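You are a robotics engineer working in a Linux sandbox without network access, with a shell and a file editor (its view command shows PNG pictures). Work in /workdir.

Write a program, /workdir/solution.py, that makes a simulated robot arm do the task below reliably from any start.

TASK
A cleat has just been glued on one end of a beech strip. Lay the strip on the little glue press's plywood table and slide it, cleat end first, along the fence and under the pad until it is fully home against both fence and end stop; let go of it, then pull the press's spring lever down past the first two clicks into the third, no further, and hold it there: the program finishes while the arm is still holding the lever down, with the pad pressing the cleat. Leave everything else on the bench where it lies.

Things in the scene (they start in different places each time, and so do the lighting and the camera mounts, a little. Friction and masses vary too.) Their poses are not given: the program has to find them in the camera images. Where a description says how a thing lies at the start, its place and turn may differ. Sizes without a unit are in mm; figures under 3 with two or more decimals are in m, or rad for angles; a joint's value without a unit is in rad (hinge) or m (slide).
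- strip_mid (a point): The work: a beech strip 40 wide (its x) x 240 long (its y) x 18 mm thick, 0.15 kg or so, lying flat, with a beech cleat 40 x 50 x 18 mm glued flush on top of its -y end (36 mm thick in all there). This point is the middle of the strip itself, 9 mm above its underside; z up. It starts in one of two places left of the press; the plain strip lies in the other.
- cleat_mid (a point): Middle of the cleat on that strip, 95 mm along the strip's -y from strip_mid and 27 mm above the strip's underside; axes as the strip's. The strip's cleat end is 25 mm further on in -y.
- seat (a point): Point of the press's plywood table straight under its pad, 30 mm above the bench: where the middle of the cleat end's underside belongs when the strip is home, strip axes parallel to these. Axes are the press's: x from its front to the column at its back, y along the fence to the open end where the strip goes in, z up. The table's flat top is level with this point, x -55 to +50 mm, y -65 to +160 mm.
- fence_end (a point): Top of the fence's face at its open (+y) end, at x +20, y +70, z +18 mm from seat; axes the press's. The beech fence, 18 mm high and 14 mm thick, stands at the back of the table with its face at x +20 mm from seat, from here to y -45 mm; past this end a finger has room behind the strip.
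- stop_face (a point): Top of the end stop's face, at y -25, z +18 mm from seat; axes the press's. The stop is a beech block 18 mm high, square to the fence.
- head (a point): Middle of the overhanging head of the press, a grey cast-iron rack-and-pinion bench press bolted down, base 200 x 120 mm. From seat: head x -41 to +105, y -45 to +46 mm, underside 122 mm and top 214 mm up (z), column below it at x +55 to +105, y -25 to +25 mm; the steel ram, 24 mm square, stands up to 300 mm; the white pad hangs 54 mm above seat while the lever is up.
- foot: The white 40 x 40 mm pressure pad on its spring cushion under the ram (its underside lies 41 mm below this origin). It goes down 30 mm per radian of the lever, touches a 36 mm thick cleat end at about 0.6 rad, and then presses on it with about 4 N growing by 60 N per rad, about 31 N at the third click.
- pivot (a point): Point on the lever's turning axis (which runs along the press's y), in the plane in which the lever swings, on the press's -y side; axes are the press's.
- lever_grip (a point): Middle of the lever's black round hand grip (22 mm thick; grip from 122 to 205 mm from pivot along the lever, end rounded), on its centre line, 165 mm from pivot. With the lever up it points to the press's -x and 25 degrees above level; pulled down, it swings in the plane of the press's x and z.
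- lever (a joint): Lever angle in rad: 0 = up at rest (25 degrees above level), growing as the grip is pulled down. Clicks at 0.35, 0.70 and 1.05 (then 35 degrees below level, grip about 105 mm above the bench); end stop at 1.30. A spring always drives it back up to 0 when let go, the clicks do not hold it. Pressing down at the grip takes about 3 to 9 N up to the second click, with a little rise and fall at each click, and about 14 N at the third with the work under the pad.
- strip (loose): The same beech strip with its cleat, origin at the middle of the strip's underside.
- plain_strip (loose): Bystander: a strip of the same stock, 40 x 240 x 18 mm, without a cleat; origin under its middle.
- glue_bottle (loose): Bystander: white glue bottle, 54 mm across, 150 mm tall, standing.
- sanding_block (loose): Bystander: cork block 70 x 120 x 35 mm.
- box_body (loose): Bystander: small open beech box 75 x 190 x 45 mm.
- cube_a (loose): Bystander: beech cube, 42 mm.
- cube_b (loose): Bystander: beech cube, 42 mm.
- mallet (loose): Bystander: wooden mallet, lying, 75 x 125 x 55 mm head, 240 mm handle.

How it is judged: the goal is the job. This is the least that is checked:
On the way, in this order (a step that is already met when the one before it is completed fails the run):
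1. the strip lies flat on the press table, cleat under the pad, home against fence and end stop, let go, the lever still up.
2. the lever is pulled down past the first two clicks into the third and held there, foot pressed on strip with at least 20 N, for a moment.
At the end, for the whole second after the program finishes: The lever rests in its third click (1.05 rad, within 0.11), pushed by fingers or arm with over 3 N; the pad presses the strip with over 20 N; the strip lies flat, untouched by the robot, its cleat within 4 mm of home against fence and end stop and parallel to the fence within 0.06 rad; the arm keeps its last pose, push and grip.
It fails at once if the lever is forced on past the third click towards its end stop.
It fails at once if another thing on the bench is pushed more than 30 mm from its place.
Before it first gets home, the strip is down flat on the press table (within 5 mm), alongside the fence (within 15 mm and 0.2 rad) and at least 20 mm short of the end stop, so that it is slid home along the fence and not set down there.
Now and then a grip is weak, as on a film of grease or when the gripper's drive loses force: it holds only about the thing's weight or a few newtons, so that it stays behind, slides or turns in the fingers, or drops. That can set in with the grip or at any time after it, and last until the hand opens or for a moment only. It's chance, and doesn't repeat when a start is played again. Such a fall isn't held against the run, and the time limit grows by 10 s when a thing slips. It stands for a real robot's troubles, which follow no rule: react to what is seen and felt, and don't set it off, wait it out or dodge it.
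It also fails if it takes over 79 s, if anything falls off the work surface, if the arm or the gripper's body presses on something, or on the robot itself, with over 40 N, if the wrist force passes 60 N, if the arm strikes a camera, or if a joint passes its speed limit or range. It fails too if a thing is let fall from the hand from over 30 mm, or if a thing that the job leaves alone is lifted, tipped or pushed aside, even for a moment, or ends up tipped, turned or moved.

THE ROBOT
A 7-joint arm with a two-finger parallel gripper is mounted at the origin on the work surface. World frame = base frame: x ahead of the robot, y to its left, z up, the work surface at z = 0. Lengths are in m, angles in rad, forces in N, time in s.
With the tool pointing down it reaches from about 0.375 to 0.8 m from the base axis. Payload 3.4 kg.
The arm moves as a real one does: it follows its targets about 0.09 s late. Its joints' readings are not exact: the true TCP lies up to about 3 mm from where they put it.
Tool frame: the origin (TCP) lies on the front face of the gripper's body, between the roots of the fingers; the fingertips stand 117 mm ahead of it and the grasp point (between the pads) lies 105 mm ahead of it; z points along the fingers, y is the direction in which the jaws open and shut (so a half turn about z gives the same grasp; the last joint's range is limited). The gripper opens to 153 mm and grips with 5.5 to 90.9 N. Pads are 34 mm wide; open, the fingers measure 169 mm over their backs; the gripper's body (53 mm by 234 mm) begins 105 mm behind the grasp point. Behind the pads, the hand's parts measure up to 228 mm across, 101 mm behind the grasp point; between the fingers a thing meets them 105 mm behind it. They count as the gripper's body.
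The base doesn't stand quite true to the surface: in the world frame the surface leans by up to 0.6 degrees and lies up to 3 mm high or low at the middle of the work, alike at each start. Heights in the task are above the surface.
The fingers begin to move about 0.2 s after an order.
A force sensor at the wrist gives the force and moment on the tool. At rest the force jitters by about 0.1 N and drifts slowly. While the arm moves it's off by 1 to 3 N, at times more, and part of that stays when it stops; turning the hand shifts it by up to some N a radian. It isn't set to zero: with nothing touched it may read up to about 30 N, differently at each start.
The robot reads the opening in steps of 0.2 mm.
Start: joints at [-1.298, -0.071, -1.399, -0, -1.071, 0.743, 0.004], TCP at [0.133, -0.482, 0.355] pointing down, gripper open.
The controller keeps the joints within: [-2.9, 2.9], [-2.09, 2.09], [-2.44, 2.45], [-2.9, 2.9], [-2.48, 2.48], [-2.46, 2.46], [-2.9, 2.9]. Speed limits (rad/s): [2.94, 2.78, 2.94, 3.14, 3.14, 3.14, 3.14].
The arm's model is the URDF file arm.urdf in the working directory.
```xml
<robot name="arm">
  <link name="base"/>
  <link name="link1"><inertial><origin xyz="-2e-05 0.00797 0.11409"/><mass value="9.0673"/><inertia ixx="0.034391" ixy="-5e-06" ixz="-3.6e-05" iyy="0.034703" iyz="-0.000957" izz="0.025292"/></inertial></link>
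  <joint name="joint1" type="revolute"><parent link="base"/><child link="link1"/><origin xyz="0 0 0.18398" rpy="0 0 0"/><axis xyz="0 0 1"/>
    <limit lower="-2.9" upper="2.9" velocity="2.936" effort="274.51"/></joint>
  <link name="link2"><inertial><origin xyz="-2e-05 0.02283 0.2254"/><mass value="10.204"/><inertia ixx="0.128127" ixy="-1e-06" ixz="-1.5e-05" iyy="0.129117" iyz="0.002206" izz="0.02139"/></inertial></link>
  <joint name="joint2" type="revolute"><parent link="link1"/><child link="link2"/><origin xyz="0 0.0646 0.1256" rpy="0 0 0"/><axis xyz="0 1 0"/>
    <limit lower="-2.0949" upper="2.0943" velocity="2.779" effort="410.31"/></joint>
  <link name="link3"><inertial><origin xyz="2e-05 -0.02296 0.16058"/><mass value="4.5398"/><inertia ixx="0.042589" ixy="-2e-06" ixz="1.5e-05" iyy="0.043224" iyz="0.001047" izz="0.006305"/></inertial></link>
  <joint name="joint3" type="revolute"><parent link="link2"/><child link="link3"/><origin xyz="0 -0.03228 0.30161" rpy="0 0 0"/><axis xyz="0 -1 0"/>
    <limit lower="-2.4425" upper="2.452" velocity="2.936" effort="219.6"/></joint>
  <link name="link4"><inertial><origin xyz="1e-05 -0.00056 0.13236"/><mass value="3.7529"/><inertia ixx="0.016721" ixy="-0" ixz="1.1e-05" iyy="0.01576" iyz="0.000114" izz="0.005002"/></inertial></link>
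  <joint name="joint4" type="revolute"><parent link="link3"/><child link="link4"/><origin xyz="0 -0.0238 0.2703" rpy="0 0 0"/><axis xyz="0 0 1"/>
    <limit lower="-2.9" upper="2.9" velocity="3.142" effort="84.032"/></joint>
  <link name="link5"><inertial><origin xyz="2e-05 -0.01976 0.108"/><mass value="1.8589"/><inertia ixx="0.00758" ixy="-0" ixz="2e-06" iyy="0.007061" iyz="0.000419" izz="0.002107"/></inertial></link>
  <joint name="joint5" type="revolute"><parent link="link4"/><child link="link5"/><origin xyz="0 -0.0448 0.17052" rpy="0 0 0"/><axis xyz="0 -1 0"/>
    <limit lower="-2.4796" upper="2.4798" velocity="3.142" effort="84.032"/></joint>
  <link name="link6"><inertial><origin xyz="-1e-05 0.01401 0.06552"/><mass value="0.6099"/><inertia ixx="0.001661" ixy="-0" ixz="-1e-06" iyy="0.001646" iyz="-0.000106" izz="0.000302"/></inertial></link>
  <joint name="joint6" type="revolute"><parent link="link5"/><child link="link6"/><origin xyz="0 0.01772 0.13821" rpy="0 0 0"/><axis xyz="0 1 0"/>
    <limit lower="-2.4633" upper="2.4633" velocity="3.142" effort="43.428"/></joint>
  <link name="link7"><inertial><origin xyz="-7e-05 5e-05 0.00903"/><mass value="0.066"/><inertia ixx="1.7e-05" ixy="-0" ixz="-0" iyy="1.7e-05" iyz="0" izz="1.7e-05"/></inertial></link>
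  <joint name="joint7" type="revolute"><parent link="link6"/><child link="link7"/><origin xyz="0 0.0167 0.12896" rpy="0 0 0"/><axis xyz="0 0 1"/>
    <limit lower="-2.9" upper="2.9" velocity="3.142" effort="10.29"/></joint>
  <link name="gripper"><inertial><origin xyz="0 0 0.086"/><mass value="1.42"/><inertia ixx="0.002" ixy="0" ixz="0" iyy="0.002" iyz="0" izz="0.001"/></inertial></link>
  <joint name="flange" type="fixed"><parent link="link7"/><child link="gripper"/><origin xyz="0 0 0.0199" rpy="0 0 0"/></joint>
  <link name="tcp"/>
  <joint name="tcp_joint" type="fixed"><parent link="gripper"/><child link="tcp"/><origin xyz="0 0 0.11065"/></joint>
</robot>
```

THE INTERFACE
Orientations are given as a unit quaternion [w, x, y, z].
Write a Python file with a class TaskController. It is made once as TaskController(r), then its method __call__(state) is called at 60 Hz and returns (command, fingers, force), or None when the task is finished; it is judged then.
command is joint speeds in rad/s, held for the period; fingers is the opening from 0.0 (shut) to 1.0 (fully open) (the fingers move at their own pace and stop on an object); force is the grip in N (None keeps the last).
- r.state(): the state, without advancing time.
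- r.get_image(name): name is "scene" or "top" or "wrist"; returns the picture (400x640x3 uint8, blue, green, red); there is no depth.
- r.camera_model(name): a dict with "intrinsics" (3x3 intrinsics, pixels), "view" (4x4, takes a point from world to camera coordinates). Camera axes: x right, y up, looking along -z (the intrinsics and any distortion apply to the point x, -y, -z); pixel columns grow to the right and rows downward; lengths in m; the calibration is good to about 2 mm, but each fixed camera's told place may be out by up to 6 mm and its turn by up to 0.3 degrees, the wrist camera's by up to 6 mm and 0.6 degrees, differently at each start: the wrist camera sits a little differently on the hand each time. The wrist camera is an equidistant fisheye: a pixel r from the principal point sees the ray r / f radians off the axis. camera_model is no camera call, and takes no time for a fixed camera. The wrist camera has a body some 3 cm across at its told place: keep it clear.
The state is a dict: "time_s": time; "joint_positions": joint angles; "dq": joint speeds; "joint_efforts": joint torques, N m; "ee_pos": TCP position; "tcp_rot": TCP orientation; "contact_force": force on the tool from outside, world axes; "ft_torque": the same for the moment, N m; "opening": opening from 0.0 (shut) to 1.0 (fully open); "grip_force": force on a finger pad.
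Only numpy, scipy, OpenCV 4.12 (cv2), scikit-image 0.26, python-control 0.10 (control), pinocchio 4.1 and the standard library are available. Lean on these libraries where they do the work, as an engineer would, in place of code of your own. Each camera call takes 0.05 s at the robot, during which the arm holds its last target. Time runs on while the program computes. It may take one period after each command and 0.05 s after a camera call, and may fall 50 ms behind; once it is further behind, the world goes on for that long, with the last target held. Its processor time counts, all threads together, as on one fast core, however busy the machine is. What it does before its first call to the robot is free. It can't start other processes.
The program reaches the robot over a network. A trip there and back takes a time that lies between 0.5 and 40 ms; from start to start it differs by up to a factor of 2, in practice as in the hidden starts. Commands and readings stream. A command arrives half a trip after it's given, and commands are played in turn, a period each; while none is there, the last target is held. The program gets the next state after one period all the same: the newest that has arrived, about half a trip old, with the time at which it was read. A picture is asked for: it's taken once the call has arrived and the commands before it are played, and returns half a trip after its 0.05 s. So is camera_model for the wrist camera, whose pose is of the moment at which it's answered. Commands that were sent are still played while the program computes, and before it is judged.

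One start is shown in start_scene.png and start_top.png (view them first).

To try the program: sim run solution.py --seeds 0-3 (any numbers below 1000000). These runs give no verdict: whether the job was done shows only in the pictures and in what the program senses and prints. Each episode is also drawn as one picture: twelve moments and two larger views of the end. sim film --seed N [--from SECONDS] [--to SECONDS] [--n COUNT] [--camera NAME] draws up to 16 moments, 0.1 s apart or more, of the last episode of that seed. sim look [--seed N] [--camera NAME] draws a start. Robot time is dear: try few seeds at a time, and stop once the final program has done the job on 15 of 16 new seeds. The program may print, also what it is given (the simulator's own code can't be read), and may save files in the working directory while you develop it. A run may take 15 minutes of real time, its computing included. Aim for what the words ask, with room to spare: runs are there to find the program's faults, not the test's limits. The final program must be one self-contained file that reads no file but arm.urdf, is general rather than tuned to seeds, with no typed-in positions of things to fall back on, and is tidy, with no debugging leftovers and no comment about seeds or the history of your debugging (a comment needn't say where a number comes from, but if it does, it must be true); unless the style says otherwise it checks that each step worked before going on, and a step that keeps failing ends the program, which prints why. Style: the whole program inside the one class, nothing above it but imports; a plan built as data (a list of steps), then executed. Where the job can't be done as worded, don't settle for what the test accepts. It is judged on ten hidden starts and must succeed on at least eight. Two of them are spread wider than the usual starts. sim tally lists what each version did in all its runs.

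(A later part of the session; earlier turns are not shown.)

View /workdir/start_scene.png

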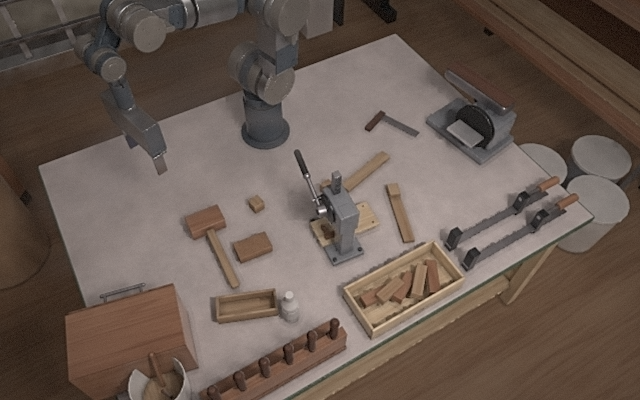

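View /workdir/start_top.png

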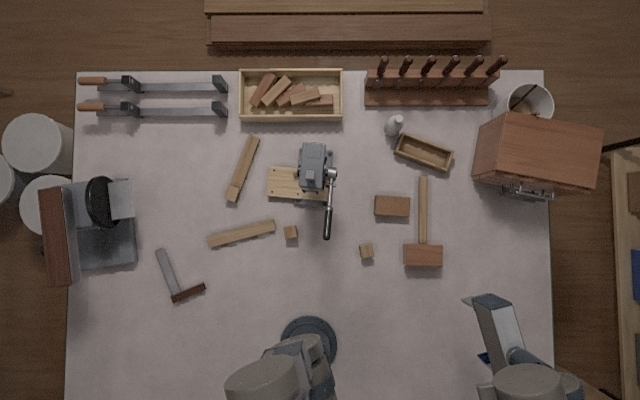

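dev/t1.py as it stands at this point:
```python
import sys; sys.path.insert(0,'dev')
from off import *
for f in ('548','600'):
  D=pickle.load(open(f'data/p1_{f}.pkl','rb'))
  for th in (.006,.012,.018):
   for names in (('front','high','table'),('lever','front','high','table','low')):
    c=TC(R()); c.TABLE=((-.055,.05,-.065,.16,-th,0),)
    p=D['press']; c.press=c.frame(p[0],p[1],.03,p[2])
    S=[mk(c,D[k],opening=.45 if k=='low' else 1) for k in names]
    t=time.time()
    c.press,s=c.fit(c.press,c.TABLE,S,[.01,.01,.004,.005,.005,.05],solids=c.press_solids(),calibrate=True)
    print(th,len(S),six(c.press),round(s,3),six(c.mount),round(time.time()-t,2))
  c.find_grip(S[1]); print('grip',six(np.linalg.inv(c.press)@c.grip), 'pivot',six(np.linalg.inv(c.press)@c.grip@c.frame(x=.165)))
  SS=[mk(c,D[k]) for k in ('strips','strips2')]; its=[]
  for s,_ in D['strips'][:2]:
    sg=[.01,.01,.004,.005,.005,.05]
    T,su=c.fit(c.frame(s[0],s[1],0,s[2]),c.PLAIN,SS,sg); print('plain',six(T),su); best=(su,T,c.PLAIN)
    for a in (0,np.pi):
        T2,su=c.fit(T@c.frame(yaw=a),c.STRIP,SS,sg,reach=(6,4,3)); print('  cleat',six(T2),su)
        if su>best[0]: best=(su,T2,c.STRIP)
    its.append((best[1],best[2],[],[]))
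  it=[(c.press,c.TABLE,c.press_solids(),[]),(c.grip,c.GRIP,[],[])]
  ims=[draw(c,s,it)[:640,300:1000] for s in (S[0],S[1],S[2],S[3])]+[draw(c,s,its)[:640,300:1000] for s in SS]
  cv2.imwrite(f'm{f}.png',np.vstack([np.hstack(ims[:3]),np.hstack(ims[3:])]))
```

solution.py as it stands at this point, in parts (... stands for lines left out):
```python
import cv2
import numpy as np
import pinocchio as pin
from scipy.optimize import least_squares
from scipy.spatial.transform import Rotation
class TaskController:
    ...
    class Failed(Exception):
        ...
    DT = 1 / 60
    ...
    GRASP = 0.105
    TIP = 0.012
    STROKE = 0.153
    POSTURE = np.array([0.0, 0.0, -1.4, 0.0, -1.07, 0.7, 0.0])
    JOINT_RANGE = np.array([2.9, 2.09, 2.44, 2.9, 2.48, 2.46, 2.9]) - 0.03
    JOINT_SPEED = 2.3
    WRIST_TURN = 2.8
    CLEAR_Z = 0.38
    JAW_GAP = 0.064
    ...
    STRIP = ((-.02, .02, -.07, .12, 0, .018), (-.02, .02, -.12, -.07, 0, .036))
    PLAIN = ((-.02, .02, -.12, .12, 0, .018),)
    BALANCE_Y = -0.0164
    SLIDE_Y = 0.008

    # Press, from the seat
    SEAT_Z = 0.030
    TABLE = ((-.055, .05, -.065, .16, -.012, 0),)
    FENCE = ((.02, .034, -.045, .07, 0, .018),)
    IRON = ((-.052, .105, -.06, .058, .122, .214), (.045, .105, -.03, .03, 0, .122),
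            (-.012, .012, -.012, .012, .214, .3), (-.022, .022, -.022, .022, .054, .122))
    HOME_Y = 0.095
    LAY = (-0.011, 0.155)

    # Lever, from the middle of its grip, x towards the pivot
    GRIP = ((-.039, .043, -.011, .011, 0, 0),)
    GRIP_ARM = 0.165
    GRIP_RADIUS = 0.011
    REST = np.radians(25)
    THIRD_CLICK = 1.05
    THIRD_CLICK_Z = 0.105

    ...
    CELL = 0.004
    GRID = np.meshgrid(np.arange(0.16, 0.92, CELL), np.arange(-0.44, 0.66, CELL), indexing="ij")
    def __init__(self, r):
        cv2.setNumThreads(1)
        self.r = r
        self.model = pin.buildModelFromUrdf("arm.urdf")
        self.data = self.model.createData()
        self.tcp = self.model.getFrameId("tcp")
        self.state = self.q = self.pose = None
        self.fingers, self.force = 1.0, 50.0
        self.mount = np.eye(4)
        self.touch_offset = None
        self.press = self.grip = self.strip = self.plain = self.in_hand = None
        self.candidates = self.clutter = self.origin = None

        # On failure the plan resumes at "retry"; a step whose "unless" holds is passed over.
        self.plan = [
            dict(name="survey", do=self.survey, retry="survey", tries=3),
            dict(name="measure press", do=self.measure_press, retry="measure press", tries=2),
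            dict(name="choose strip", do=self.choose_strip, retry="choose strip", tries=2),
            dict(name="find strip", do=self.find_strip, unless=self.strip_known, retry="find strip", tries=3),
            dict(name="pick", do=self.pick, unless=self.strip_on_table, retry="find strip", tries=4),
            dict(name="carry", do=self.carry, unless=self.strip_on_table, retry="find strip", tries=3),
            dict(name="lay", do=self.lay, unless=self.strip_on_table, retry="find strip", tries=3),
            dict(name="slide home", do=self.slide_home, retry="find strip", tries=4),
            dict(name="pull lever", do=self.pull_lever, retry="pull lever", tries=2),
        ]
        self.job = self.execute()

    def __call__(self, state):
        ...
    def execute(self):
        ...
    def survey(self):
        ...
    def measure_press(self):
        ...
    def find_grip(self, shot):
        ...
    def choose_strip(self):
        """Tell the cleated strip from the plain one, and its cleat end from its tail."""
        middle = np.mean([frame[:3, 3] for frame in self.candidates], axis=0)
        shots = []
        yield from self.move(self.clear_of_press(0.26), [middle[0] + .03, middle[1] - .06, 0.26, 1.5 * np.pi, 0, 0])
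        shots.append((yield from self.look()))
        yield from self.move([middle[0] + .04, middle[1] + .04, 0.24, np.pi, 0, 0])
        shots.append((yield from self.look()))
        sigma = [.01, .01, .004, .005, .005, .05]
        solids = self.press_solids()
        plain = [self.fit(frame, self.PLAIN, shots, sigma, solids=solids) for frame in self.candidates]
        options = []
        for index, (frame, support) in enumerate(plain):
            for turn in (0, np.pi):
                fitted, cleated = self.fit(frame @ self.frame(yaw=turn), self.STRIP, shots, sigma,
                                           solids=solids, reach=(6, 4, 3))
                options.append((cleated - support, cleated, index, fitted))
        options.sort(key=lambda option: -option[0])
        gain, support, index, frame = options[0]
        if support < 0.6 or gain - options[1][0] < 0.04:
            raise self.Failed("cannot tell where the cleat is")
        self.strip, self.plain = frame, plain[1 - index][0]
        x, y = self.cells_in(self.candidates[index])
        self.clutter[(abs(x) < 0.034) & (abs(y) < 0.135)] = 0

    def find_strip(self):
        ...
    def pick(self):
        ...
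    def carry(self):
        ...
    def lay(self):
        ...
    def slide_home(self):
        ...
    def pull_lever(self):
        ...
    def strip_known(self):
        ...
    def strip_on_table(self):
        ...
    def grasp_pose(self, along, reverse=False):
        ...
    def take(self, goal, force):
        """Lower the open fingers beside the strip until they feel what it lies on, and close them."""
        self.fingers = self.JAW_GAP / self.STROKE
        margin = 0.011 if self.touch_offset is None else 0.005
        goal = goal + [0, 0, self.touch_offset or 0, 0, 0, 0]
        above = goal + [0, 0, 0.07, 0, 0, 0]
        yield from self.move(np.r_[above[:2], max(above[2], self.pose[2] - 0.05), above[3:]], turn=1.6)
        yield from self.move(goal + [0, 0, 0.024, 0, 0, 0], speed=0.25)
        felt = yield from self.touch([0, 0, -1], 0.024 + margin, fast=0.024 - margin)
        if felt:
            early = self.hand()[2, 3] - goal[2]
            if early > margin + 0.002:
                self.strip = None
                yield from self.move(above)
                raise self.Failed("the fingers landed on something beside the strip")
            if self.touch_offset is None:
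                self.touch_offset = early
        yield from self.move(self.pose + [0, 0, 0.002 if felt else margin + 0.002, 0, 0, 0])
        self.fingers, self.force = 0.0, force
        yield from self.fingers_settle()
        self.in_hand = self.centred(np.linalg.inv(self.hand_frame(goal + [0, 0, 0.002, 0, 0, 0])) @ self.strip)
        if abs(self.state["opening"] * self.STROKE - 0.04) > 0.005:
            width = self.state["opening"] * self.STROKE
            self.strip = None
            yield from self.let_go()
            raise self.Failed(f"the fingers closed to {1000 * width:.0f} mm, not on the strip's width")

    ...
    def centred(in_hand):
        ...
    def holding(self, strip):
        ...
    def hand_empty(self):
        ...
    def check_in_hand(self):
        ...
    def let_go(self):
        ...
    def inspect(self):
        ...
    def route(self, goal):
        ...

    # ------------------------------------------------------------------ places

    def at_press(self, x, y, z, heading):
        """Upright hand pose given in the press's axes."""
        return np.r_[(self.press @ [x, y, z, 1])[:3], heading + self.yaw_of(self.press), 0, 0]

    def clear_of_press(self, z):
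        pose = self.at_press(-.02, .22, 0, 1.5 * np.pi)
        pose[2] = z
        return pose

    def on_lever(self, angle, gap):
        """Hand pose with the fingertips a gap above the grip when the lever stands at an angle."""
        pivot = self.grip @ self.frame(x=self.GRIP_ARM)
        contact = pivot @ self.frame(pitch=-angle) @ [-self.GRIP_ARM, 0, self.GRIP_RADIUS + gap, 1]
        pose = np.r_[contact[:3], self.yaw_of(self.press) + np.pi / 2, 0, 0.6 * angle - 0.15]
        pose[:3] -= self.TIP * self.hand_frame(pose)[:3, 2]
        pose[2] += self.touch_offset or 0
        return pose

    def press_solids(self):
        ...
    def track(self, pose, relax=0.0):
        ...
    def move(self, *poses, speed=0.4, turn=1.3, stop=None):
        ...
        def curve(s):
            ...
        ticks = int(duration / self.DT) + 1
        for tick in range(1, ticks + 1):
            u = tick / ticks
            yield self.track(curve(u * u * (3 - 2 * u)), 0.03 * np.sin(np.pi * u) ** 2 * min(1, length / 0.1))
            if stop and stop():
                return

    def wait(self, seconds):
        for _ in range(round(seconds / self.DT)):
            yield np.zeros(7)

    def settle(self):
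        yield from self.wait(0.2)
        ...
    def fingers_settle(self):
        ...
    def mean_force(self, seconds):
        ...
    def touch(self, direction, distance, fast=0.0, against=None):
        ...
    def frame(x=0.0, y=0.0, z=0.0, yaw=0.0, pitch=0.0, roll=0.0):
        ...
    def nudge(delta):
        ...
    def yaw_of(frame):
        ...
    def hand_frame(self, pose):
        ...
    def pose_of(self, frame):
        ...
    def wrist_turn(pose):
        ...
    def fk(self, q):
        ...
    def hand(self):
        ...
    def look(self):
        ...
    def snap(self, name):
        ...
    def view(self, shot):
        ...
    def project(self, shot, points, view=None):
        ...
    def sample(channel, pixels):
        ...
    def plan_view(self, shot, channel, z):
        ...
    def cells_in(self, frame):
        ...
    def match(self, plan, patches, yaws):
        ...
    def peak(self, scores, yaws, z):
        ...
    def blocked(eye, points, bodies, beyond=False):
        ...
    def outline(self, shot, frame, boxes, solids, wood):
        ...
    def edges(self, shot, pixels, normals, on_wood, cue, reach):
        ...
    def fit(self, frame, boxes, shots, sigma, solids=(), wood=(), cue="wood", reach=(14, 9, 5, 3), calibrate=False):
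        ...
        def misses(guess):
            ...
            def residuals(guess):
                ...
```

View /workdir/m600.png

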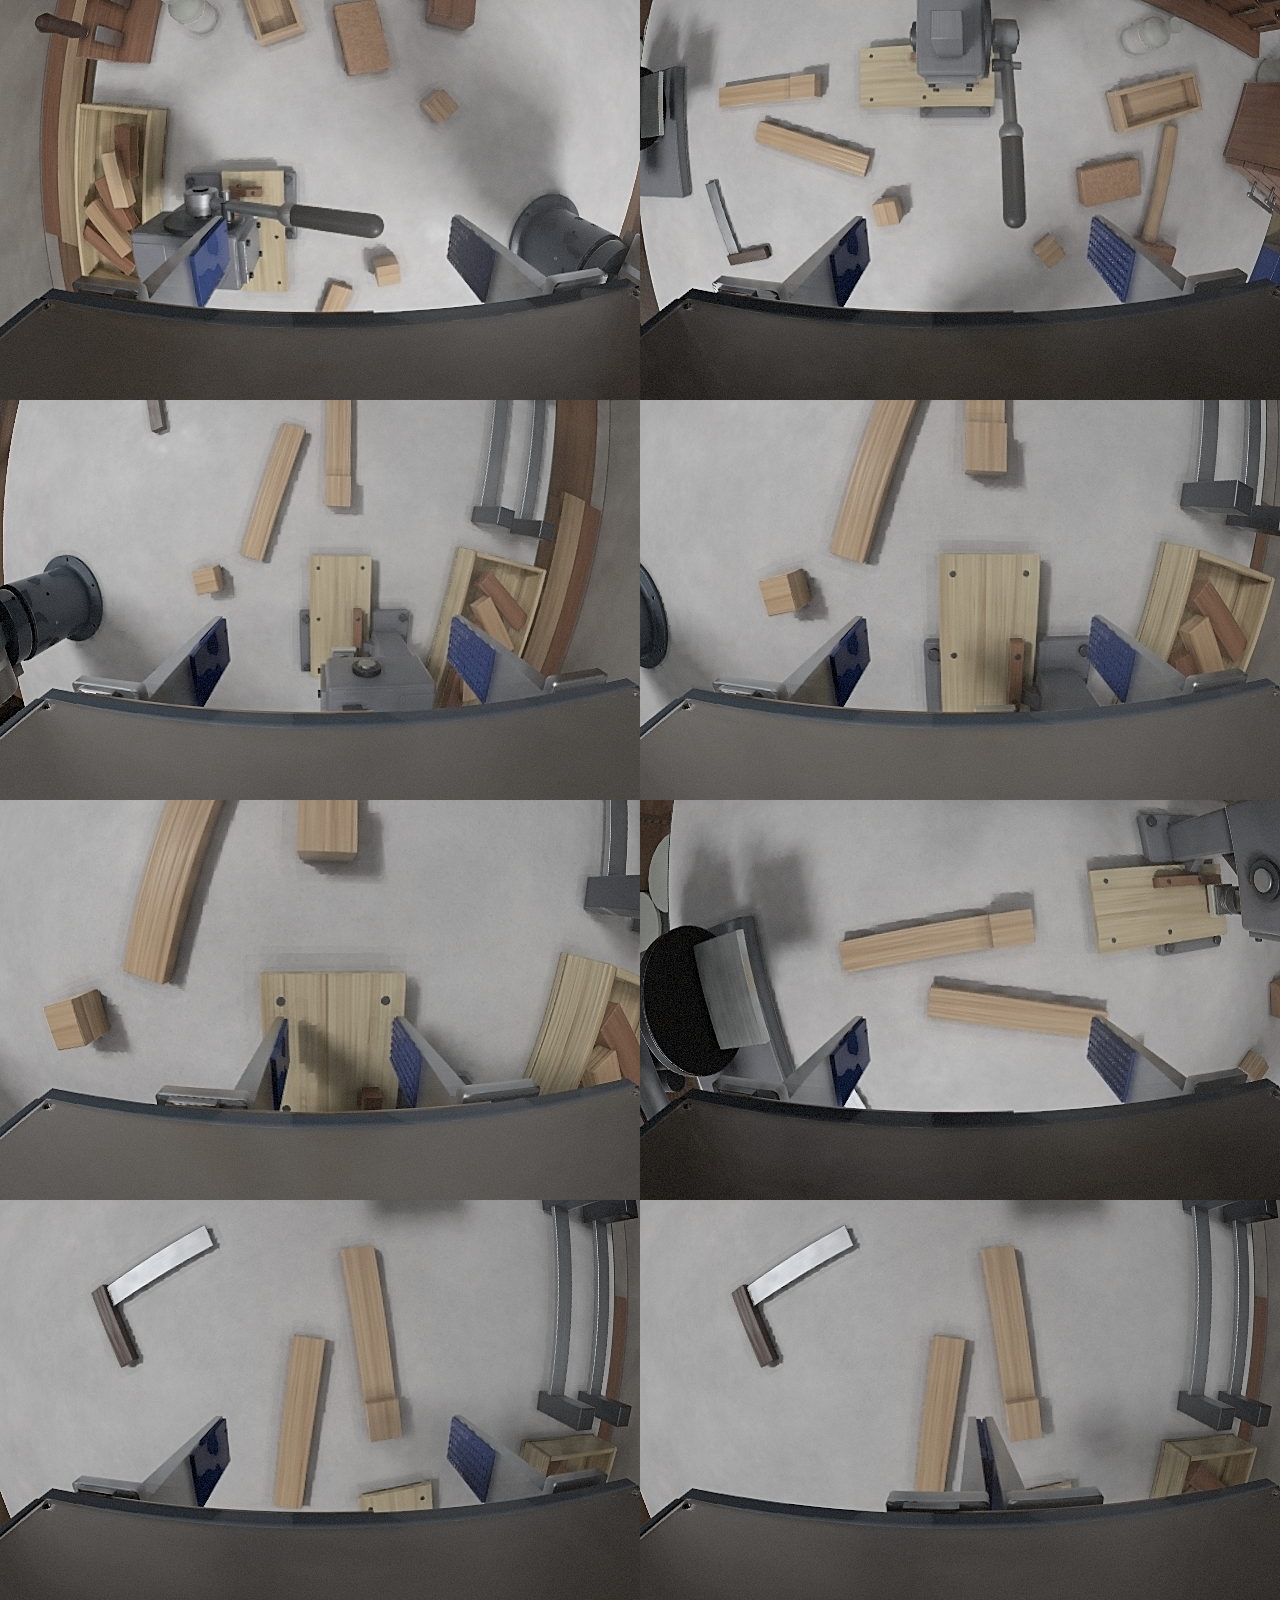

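```bash
cd /workdir; python3 - <<'E'
s=open('dev/t1.py').read()
s=s.replace("  for s,_ in D['strips'][:2]:","  c.r.d=D['top']; keep=c.press; list(c.survey()); c.press=keep\n  for F in c.candidates:").replace("c.frame(s[0],s[1],0,s[2])","F")
open('dev/t1.py','w').write(s)
E
python3 dev/t1.py
```

View /workdir/m600.png

```text
0.006 3 [ 541.436 -203.896   30.839   -0.001   -0.      -0.196] 0.892 [ 2.059 -3.169 -0.162 -0.003  0.004  0.001] 0.11
0.006 5 [ 541.168 -204.902   29.243   -0.001   -0.      -0.201] 0.86 [ 1.505 -3.352 -0.592 -0.002  0.004  0.005] 0.19
0.012 3 [ 541.745 -204.388   30.734   -0.001    0.      -0.197] 0.875 [ 1.685 -3.337 -0.206 -0.004  0.004  0.001] 0.12
0.012 5 [ 541.298 -204.83    29.693   -0.001   -0.      -0.201] 0.844 [ 1.441 -4.462 -0.603 -0.001  0.004  0.005] 0.19
0.018 3 [ 542.023 -204.836   30.711   -0.001    0.      -0.197] 0.875 [ 1.328 -3.538 -0.232 -0.004  0.004  0.002] 0.13
0.018 5 [ 541.334 -204.791   30.5     -0.001   -0.      -0.201] 0.839 [ 1.314 -5.228 -0.482 -0.     0.004  0.004] 0.19
grip [-136.517  -61.641  237.737    0.002    0.437    0.002] pivot [ 13.002 -61.358 167.959   0.002   0.437   0.002]
plain [401.617 278.285  -3.888   0.      0.002   2.874] 0.8325941683957409
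  cleat [401.768 277.128  -3.025  -0.003   0.002   2.868] 0.7655836110865011
  cleat [401.252 278.5    -4.946  -0.001  -0.003  -0.27 ] 0.7196899301753805
plain [555.56  309.219  -9.227  -0.001  -0.001   2.589] 0.8474526386591065
  cleat [555.939 309.856  -9.869   0.001  -0.001   2.589] 0.8818664887303791
  cleat [558.538 313.86   -9.872   0.002   0.001  -0.552] 0.8300686238972437
0.006 3 [601.633  25.407  31.637  -0.001   0.      0.168] 0.846 [-4.034 -2.655  0.143 -0.002 -0.002  0.   ] 0.15
0.006 5 [603.18   24.58   28.766  -0.002   0.      0.17 ] 0.816 [-5.009 -1.994 -0.52  -0.003 -0.002  0.002] 0.21
0.012 3 [602.088  25.014  31.664  -0.001   0.      0.168] 0.827 [-4.357 -2.81   0.133 -0.002 -0.002  0.   ] 0.15
0.012 5 [603.294  24.613  29.387  -0.002   0.      0.17 ] 0.803 [-5.193 -3.037 -0.476 -0.002 -0.002  0.001] 0.21
0.018 3 [602.496  24.61   31.735  -0.001  -0.      0.167] 0.826 [-4.642 -3.033  0.128 -0.002 -0.002  0.   ] 0.15
0.018 5 [603.362  24.782  30.071  -0.002  -0.      0.17 ] 0.803 [-5.391 -4.049 -0.414 -0.001 -0.002 -0.   ] 0.14
grip [-135.853  -62.624  237.699    0.003    0.436    0.003] pivot [ 13.683 -62.174 167.959   0.003   0.436   0.003]
plain [441.306 269.506  -4.195   0.     -0.001   2.999] 0.8558436478840717
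  cleat [441.206 268.771  -4.493  -0.001  -0.003   2.997] 0.8069535120160618
  cleat [441.368 269.483  -4.527  -0.001   0.003  -0.141] 0.8478706849060004
plain [537.133 379.838  -4.607  -0.002  -0.      0.164] 0.7875303072962185
  cleat [536.871 382.082  -8.707  -0.001  -0.001   0.162] 0.8776130373398285
  cleat [537.607 377.325  -7.36    0.006   0.001  -2.978] 0.7156214888277237
```

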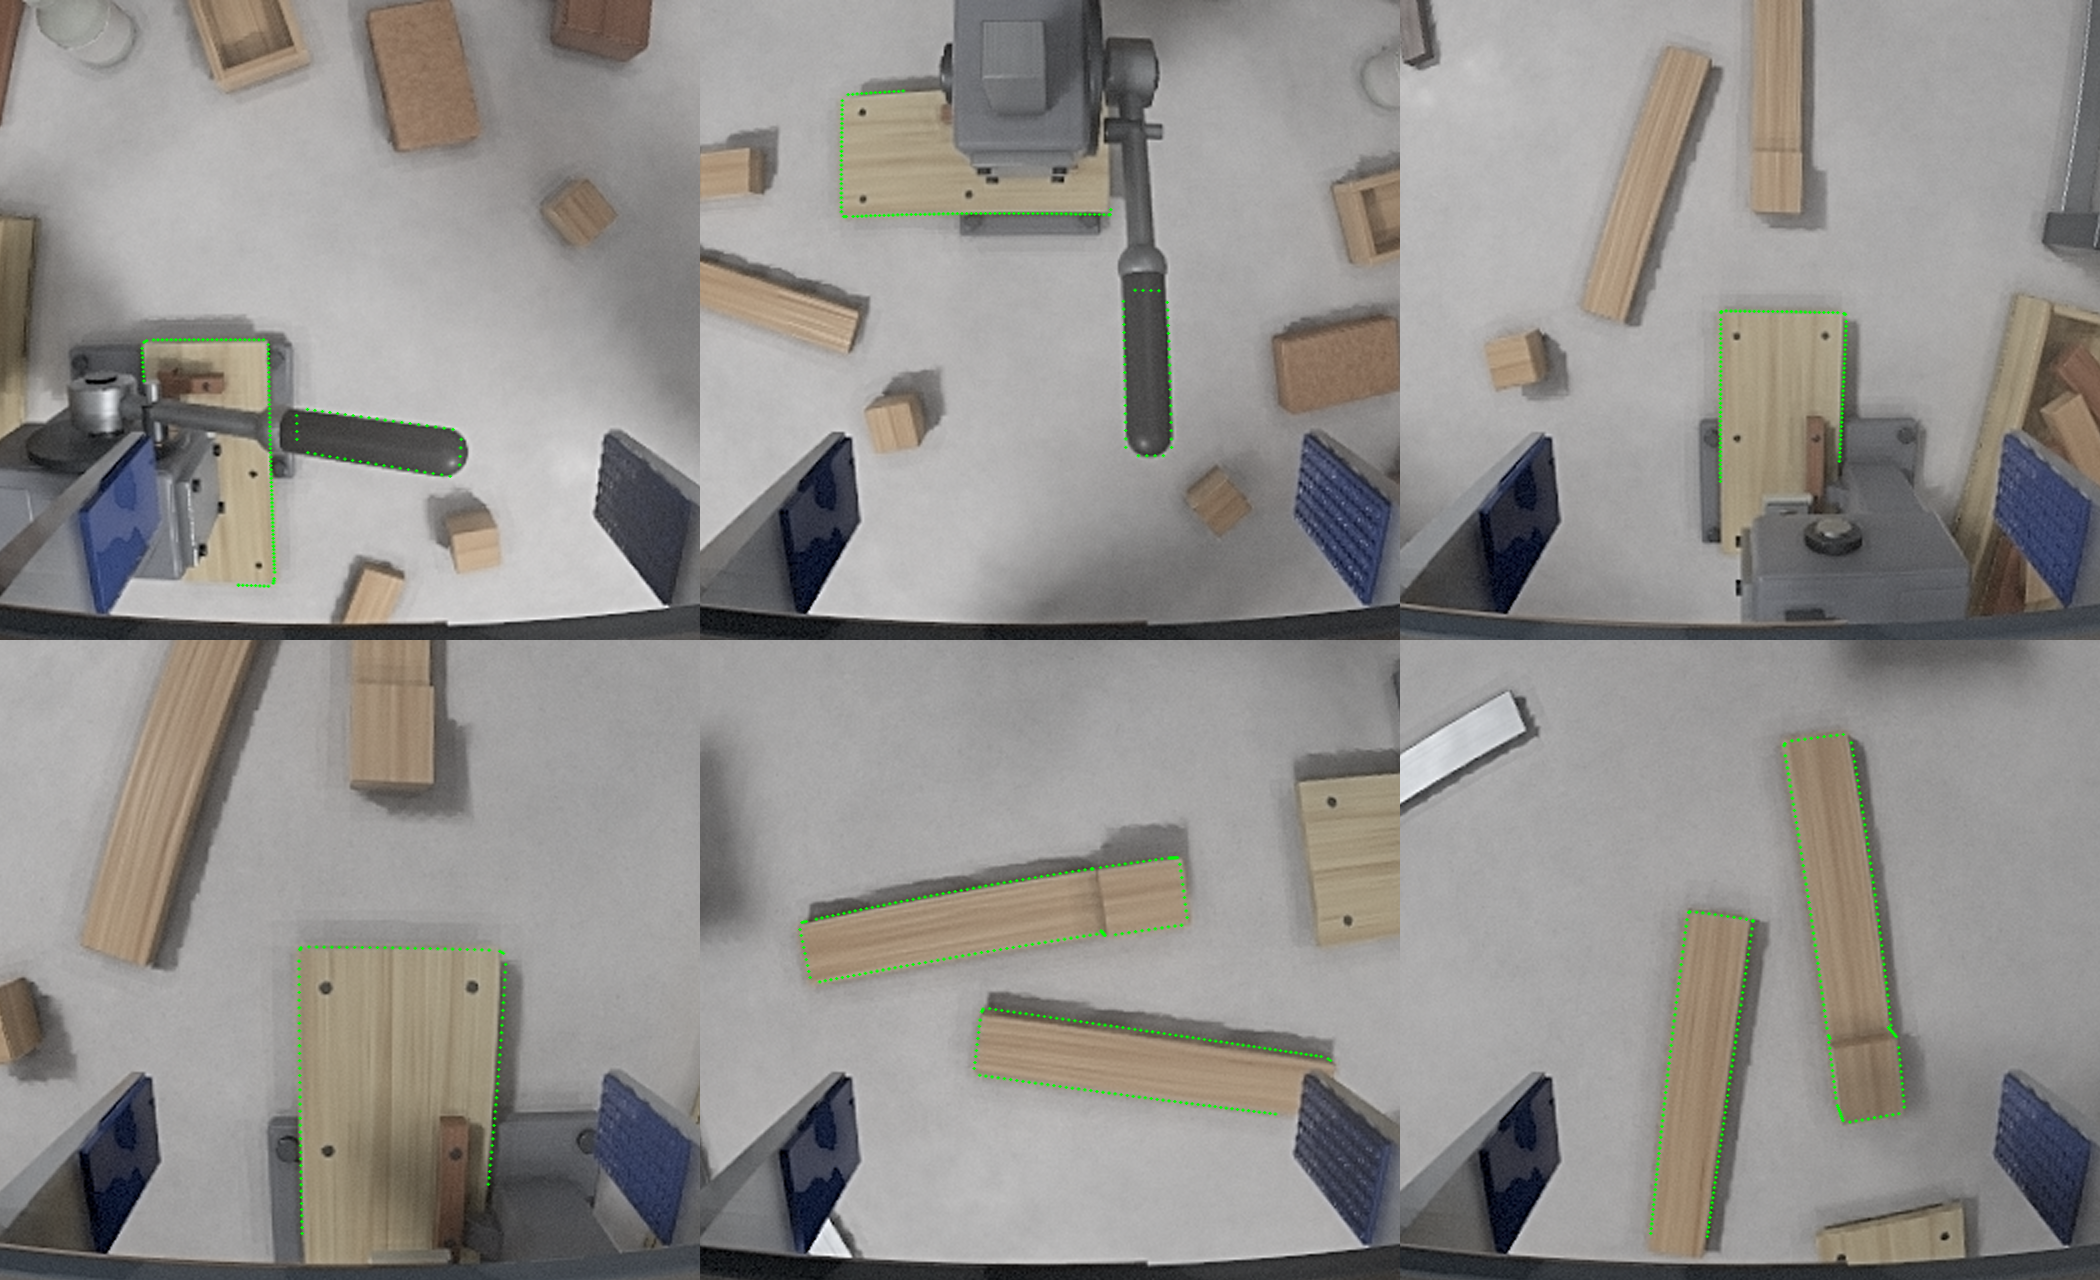

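```bash
cd /workdir; python3 - <<'E'
s=open('solution.py').read()
a=s.index("        middle = np.mean([frame[:3, 3] for frame in self.candidates]"); b=s.index("        sigma = [.01, .01, .004, .005, .005, .05]\n        solids")
s=s[:a]+'''        shots = []
        for frame in self.candidates:
            yield from self.travel(self.side_view(frame))
            shots.append((yield from self.look()))
'''+s[b:]
a=s.index("    def clear_of_press"); b=s.index("    def on_lever")
s=s[:a]+'''    def side_view(self, strip):
        """The handiest pose from which the wrist camera sees a strip aslant, so that a cleat stands out."""
        def cost(pose):
            reach = np.hypot(*pose[:2])
            awkward = (max(0, 0.42 - reach) + max(0, reach - 0.72) + max(0, pose[1] - 0.5)
                       + max(0, 0.2 - self.in_press(pose)[1]) + max(0, abs(self.wrist_turn(pose)) - 2.6))
            return 50 * awkward + max(np.linalg.norm(pose[:3] - self.pose[:3]) / 0.3, abs(pose[3] - self.pose[3]))

        level = self.frame(*strip[:2, 3], 0, self.yaw_of(strip))
        pose = min((self.pose_of(level @ self.hand_frame([side, way * 0.075, 0.21, way * np.pi / 2, 0, 0]))
                    for side in (-0.22, -0.17, 0.17, 0.22) for way in (-1, 1)), key=cost)
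        if self.in_press(pose)[1] < 0.2:
            pose[2] = self.CLEAR_Z
        return pose

    def in_press(self, pose):
        return (pose[:3] - self.press[:3, 3]) @ self.press[:3, :3]

'''+s[b:]
s=s.replace('''    def wait(self, seconds):''','''    def travel(self, goal):
        """Move the empty hand; close to the press it does not turn below the top of the ram."""
        goal = np.array(goal, float)
        near = [pose for pose in (self.pose, goal) if self.in_press(pose)[1] < 0.2 and pose[2] < self.CLEAR_Z - 0.01]
        if self.in_press(self.pose)[1] < 0.2 and goal[2] > self.CLEAR_Z - 0.01 and near:
            yield from self.move(np.r_[self.pose[:2], goal[2], self.pose[3:]])
        control = (self.pose + goal) / 2
        control[2] = max(self.pose[2], goal[2])
        if near and abs(goal[3] - self.pose[3]) > 0.3:
            control[:2] += self.press[:2, 1] * max(0, 0.3 - self.in_press(control)[1])
            control[3] = self.pose[3] if near[0] is self.pose else goal[3]
        yield from self.move(control, goal, turn=1.6)

    def wait(self, seconds):''')
s=s.replace("0, 0.6 * angle - 0.15]","0, 0.15 - 0.6 * angle]").replace("(-.039, .043, -.011","(-.038, .043, -.011").replace("-.065, .16, -.012, 0)","-.065, .16, -.010, 0)")
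s=s.replace("yield from self.move(np.r_[above[:2], max(above[2], self.pose[2] - 0.05), above[3:]], turn=1.6)","yield from self.travel(above)")
open('solution.py','w').write(s)
E
cat > dev/dbg.py <<'E'
import sys,os; sys.path.insert(0,'.')
import pickle,numpy as np,pinocchio as pin
import solution
np.set_printoptions(precision=3,suppress=True,linewidth=170)
def six(T): return None if T is None else np.r_[T[:3,3]*1000,pin.rpy.matrixToRpy(T[:3,:3])].round(3)
class Rec:
    def __init__(s,r): s.r=r
    def camera_model(s,n): s.cam=s.r.camera_model(n); return s.cam
    def get_image(s,n): s.im=s.r.get_image(n); return s.im
    def state(s): return s.r.state()
class TaskController(solution.TaskController):
    def __init__(s,r):
        super().__init__(Rec(r)); s.L=[]; s.shots=[]; s.fits=[]; s.cur=''
        for st in s.plan: st['do']=s.wrap(st['name'],st['do'])
    def wrap(s,n,f):
        def g():
            s.cur=n; print(f"[{s.state['time_s']:.1f}] {n}")
            yield from f()
        return g
    def snap(s,n):
        sh=super().snap(n); sh['id']=len(s.shots)
        s.shots.append(dict(name=n,image=s.r.im,K=sh['K'],view=sh['view'],hand=sh.get('hand'),opening=s.state['opening'],t=s.state['time_s'],step=s.cur))
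        return sh
    def fit(s,frame,boxes,shots,sigma,**k):
        T,su=super().fit(frame,boxes,shots,sigma,**k)
        s.fits.append(dict(start=frame,T=T,boxes=boxes,ids=[x['id'] for x in shots],sigma=sigma,k=k,mount=s.mount,su=su,step=s.cur,press=s.press))
        if s.cur not in('choose strip',): print('    fit',{s.STRIP:'strip',s.TABLE:'table',s.GRIP:'grip'}.get(boxes,'?'),round(su,2),'moved',six(np.linalg.inv(frame)@T),'in press',six(np.linalg.inv(s.press)@T))
        else: print('    su',round(su,3),end='\n' if len(s.fits)%2==0 and 0 else '')
        return T,su
    def touch(s,d,dist,**k):
        p=s.pose.copy(); f=yield from super().touch(d,dist,**k)
        print('    touch',f,'went',round(1000*(s.pose-p)[:3]@np.array(d),1),'of',round(dist*1000,1),'hand in press',s.in_press(s.hand()[:3,3])*1000,'off',s.touch_offset)
        return f
    def __call__(s,st):
        out=super().__call__(st)
        s.L.append(np.r_[st['time_s'],s.pose,s.hand()[:3,3],st['contact_force'],st['ft_torque'],st['opening'],st['grip_force'],s.q,st['joint_positions']])
        if out is None or (st['time_s']>78 and len(s.L)%60==0):
            if out is None: s.snap('wrist'); s.snap('scene'); s.snap('top')
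            tag=f"{int(s.press[0,3]*1000)}_{int(s.press[1,3]*1000)}"; print('tag',tag,'mount',six(s.mount))
            pickle.dump(dict(L=np.array(s.L),shots=s.shots,fits=s.fits,press=s.press,grip=s.grip,off=s.touch_offset),open(f'data/r_{tag}.pkl','wb'))
        return out
E
sim run dev/dbg.py --seeds 0-1
```

```text
seed 0: ran (67.92 s, 0.31 s of it while the program computed)
  peaks (forces smoothed over 0.04 s; joint_speed as a share of its limit): {'wrist_N': 14.7, 'joint_speed': 0.72}
  printed:
    [0.0] survey
    [0.1] measure press
        fit table 0.9 moved [-5.932 -1.748  0.761 -0.    -0.     0.001] in press [-5.932 -1.748  0.761 -0.    -0.     0.001]
        fit grip 0.82 moved [ 2.802 -1.036 -0.222  0.     0.     0.001] in press [-138.206  -61.534  238.362    0.001    0.436    0.001]
    [4.8] choose strip
        su 0.973    su 0.863    su 0.794    su 0.846    su 0.928    su 0.753[6.8] pick
        touch True went 25.2 of 35.0 hand in press [-85.054 521.992 -22.261] off None
        fit strip 0.98 moved [ 1.142  1.695 -0.56   0.036 -0.     0.008] in press [-93.62  504.424  24.75    0.037  -0.001   2.793]
    [14.4] carry
        fit strip 0.92 moved [ 1.854  1.807  2.026 -0.04   0.     0.006] in press [ -8.736 156.176  29.293  -0.04   -0.001   0.004]
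    [17.9] lay
        touch True went 8.1 of 18.0 hand in press [-10.318 138.634  11.886] off -0.0016569482095293141
        fit strip 0.75 moved [ 0.92   1.27  -0.351  0.     0.     0.007] in press [ -9.378 156.304  -0.318   0.     -0.001   0.007]
    [22.4] slide home
        touch True went 25.5 of 29.0 hand in press [ -8.815 164.354   8.036] off -0.0016569482095293141
        touch False went 12.1 of 12.0 hand in press [  2.434 164.327  11.525] off -0.0016569482095293141
        touch False went 67.3 of 67.3 hand in press [ 0.068 97.592 11.512] off -0.0016569482095293141
        fit strip 0.63 moved [ 1.462 -2.974  0.047 -0.    -0.    -0.013] in press [ 1.529 86.62   0.064  0.     0.    -0.013]
    34.9 s, slide home: the cleat is 8.4 mm from home
    [34.9] slide home
        touch True went 25.8 of 29.0 hand in press [ 2.26  94.636  8.146] off -0.0016569482095293141
        touch True went 3.5 of 12.0 hand in press [ -0.284 112.918  11.475] off -0.0016569482095293141
        touch False went 16.1 of 16.0 hand in press [-0.588 98.353 11.459] off -0.0016569482095293141
        fit strip 0.59 moved [ 1.868 -2.348  0.054 -0.    -0.    -0.008] in press [ 1.276 88.019  0.069  0.001  0.001 -0.007]
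    45.4 s, slide home: the cleat is 7.0 mm from home
    [45.4] slide home
        touch True went 25.8 of 29.0 hand in press [ 1.924 96.03   8.15 ] off -0.0016569482095293141
        touch True went 3.4 of 12.0 hand in press [ -0.365 112.96   11.46 ] off -0.0016569482095293141
        touch False went 16.1 of 16.0 hand in press [-0.707 98.05  11.431] off -0.0016569482095293141
        fit strip 0.59 moved [ 1.959 -3.019  0.041  0.    -0.    -0.006] in press [ 1.248 87.048  0.054  0.001  0.001 -0.005]
    55.9 s, slide home: the cleat is 8.0 mm from home
    [55.9] slide home
        touch True went 25.8 of 29.0 hand in press [ 1.894 95.085  8.139] off -0.0016569482095293141
        touch True went 3.2 of 12.0 hand in press [ -0.422 112.951  11.495] off -0.0016569482095293141
        touch False went 16.1 of 16.0 hand in press [-0.696 98.31  11.626] off -0.0016569482095293141
        fit strip 0.59 moved [ 1.916 -2.893  0.06   0.    -0.    -0.006] in press [ 1.226 87.446  0.071  0.002 -0.    -0.005]
    66.4 s, slide home: the cleat is 7.6 mm from home
    Giving up: 'slide home' keeps failing.
    tag 541_-204 mount [ 0.922 -3.479 -0.216 -0.003  0.003  0.001]
seed 1: ran (41.25 s, 0.27 s of it while the program computed)
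  peaks (forces smoothed over 0.04 s; joint_speed as a share of its limit): {'wrist_N': 13.94, 'joint_speed': 0.73}
  printed:
    [0.0] survey
    [0.1] measure press
        fit table 0.85 moved [ 0.702 -7.345  2.177 -0.     0.     0.007] in press [ 0.702 -7.345  2.177 -0.     0.     0.007]
        fit grip 0.82 moved [ 2.713  1.664 -0.126  0.     0.     0.002] in press [-135.847  -61.149  238.456    0.001    0.436    0.002]
    [4.9] choose strip
        su 0.921    su 0.87    su 0.78    su 0.782    su 0.919    su 0.766[7.9] pick
        touch True went 24.2 of 35.0 hand in press [ -7.458 346.668 -23.601] off None
        fit strip 0.94 moved [ 0.349 -1.739  1.265  0.003  0.     0.004] in press [ -8.135 360.692  26.571  -0.001   0.001  -0.004]
    [13.8] carry
        fit strip 0.9 moved [ 0.599 -1.454  2.354 -0.036  0.     0.008] in press [ -9.553 156.587  30.65   -0.035  -0.002   0.012]
    [15.2] lay
        touch True went 11.4 of 18.0 hand in press [-10.25  138.614   9.658] off -0.0005744236377222683
        fit strip 0.76 moved [-0.414 -2.583 -0.12   0.    -0.     0.   ] in press [-10.644 152.436  -0.051   0.     -0.001   0.   ]
    [20.0] slide home
        touch False went 29.0 of 29.0 hand in press [ -9.996 160.507   7.675] off -0.0005744236377222683
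        touch True went 2.3 of 12.0 hand in press [ -9.429 160.556  14.682] off -0.0005744236377222683
        touch True went 60.0 of 63.4 hand in press [ -2.3   101.432  14.7  ] off -0.0005744236377222683
        fit strip 0.88 moved [-0.339  1.26  -0.109  0.     0.     0.001] in press [-2.65  94.715 -0.064  0.002  0.001  0.002]
    [31.6] pull lever
    Done: the strip is home and the lever is held in its third click.
    tag 601_24 mount [-4.206 -2.467  0.324 -0.002 -0.002  0.001]
seed 0 drawn, picture: /workdir/pics/film_5_0.png
seed 1 drawn, picture: /workdir/pics/film_5_1.png
2 run
```

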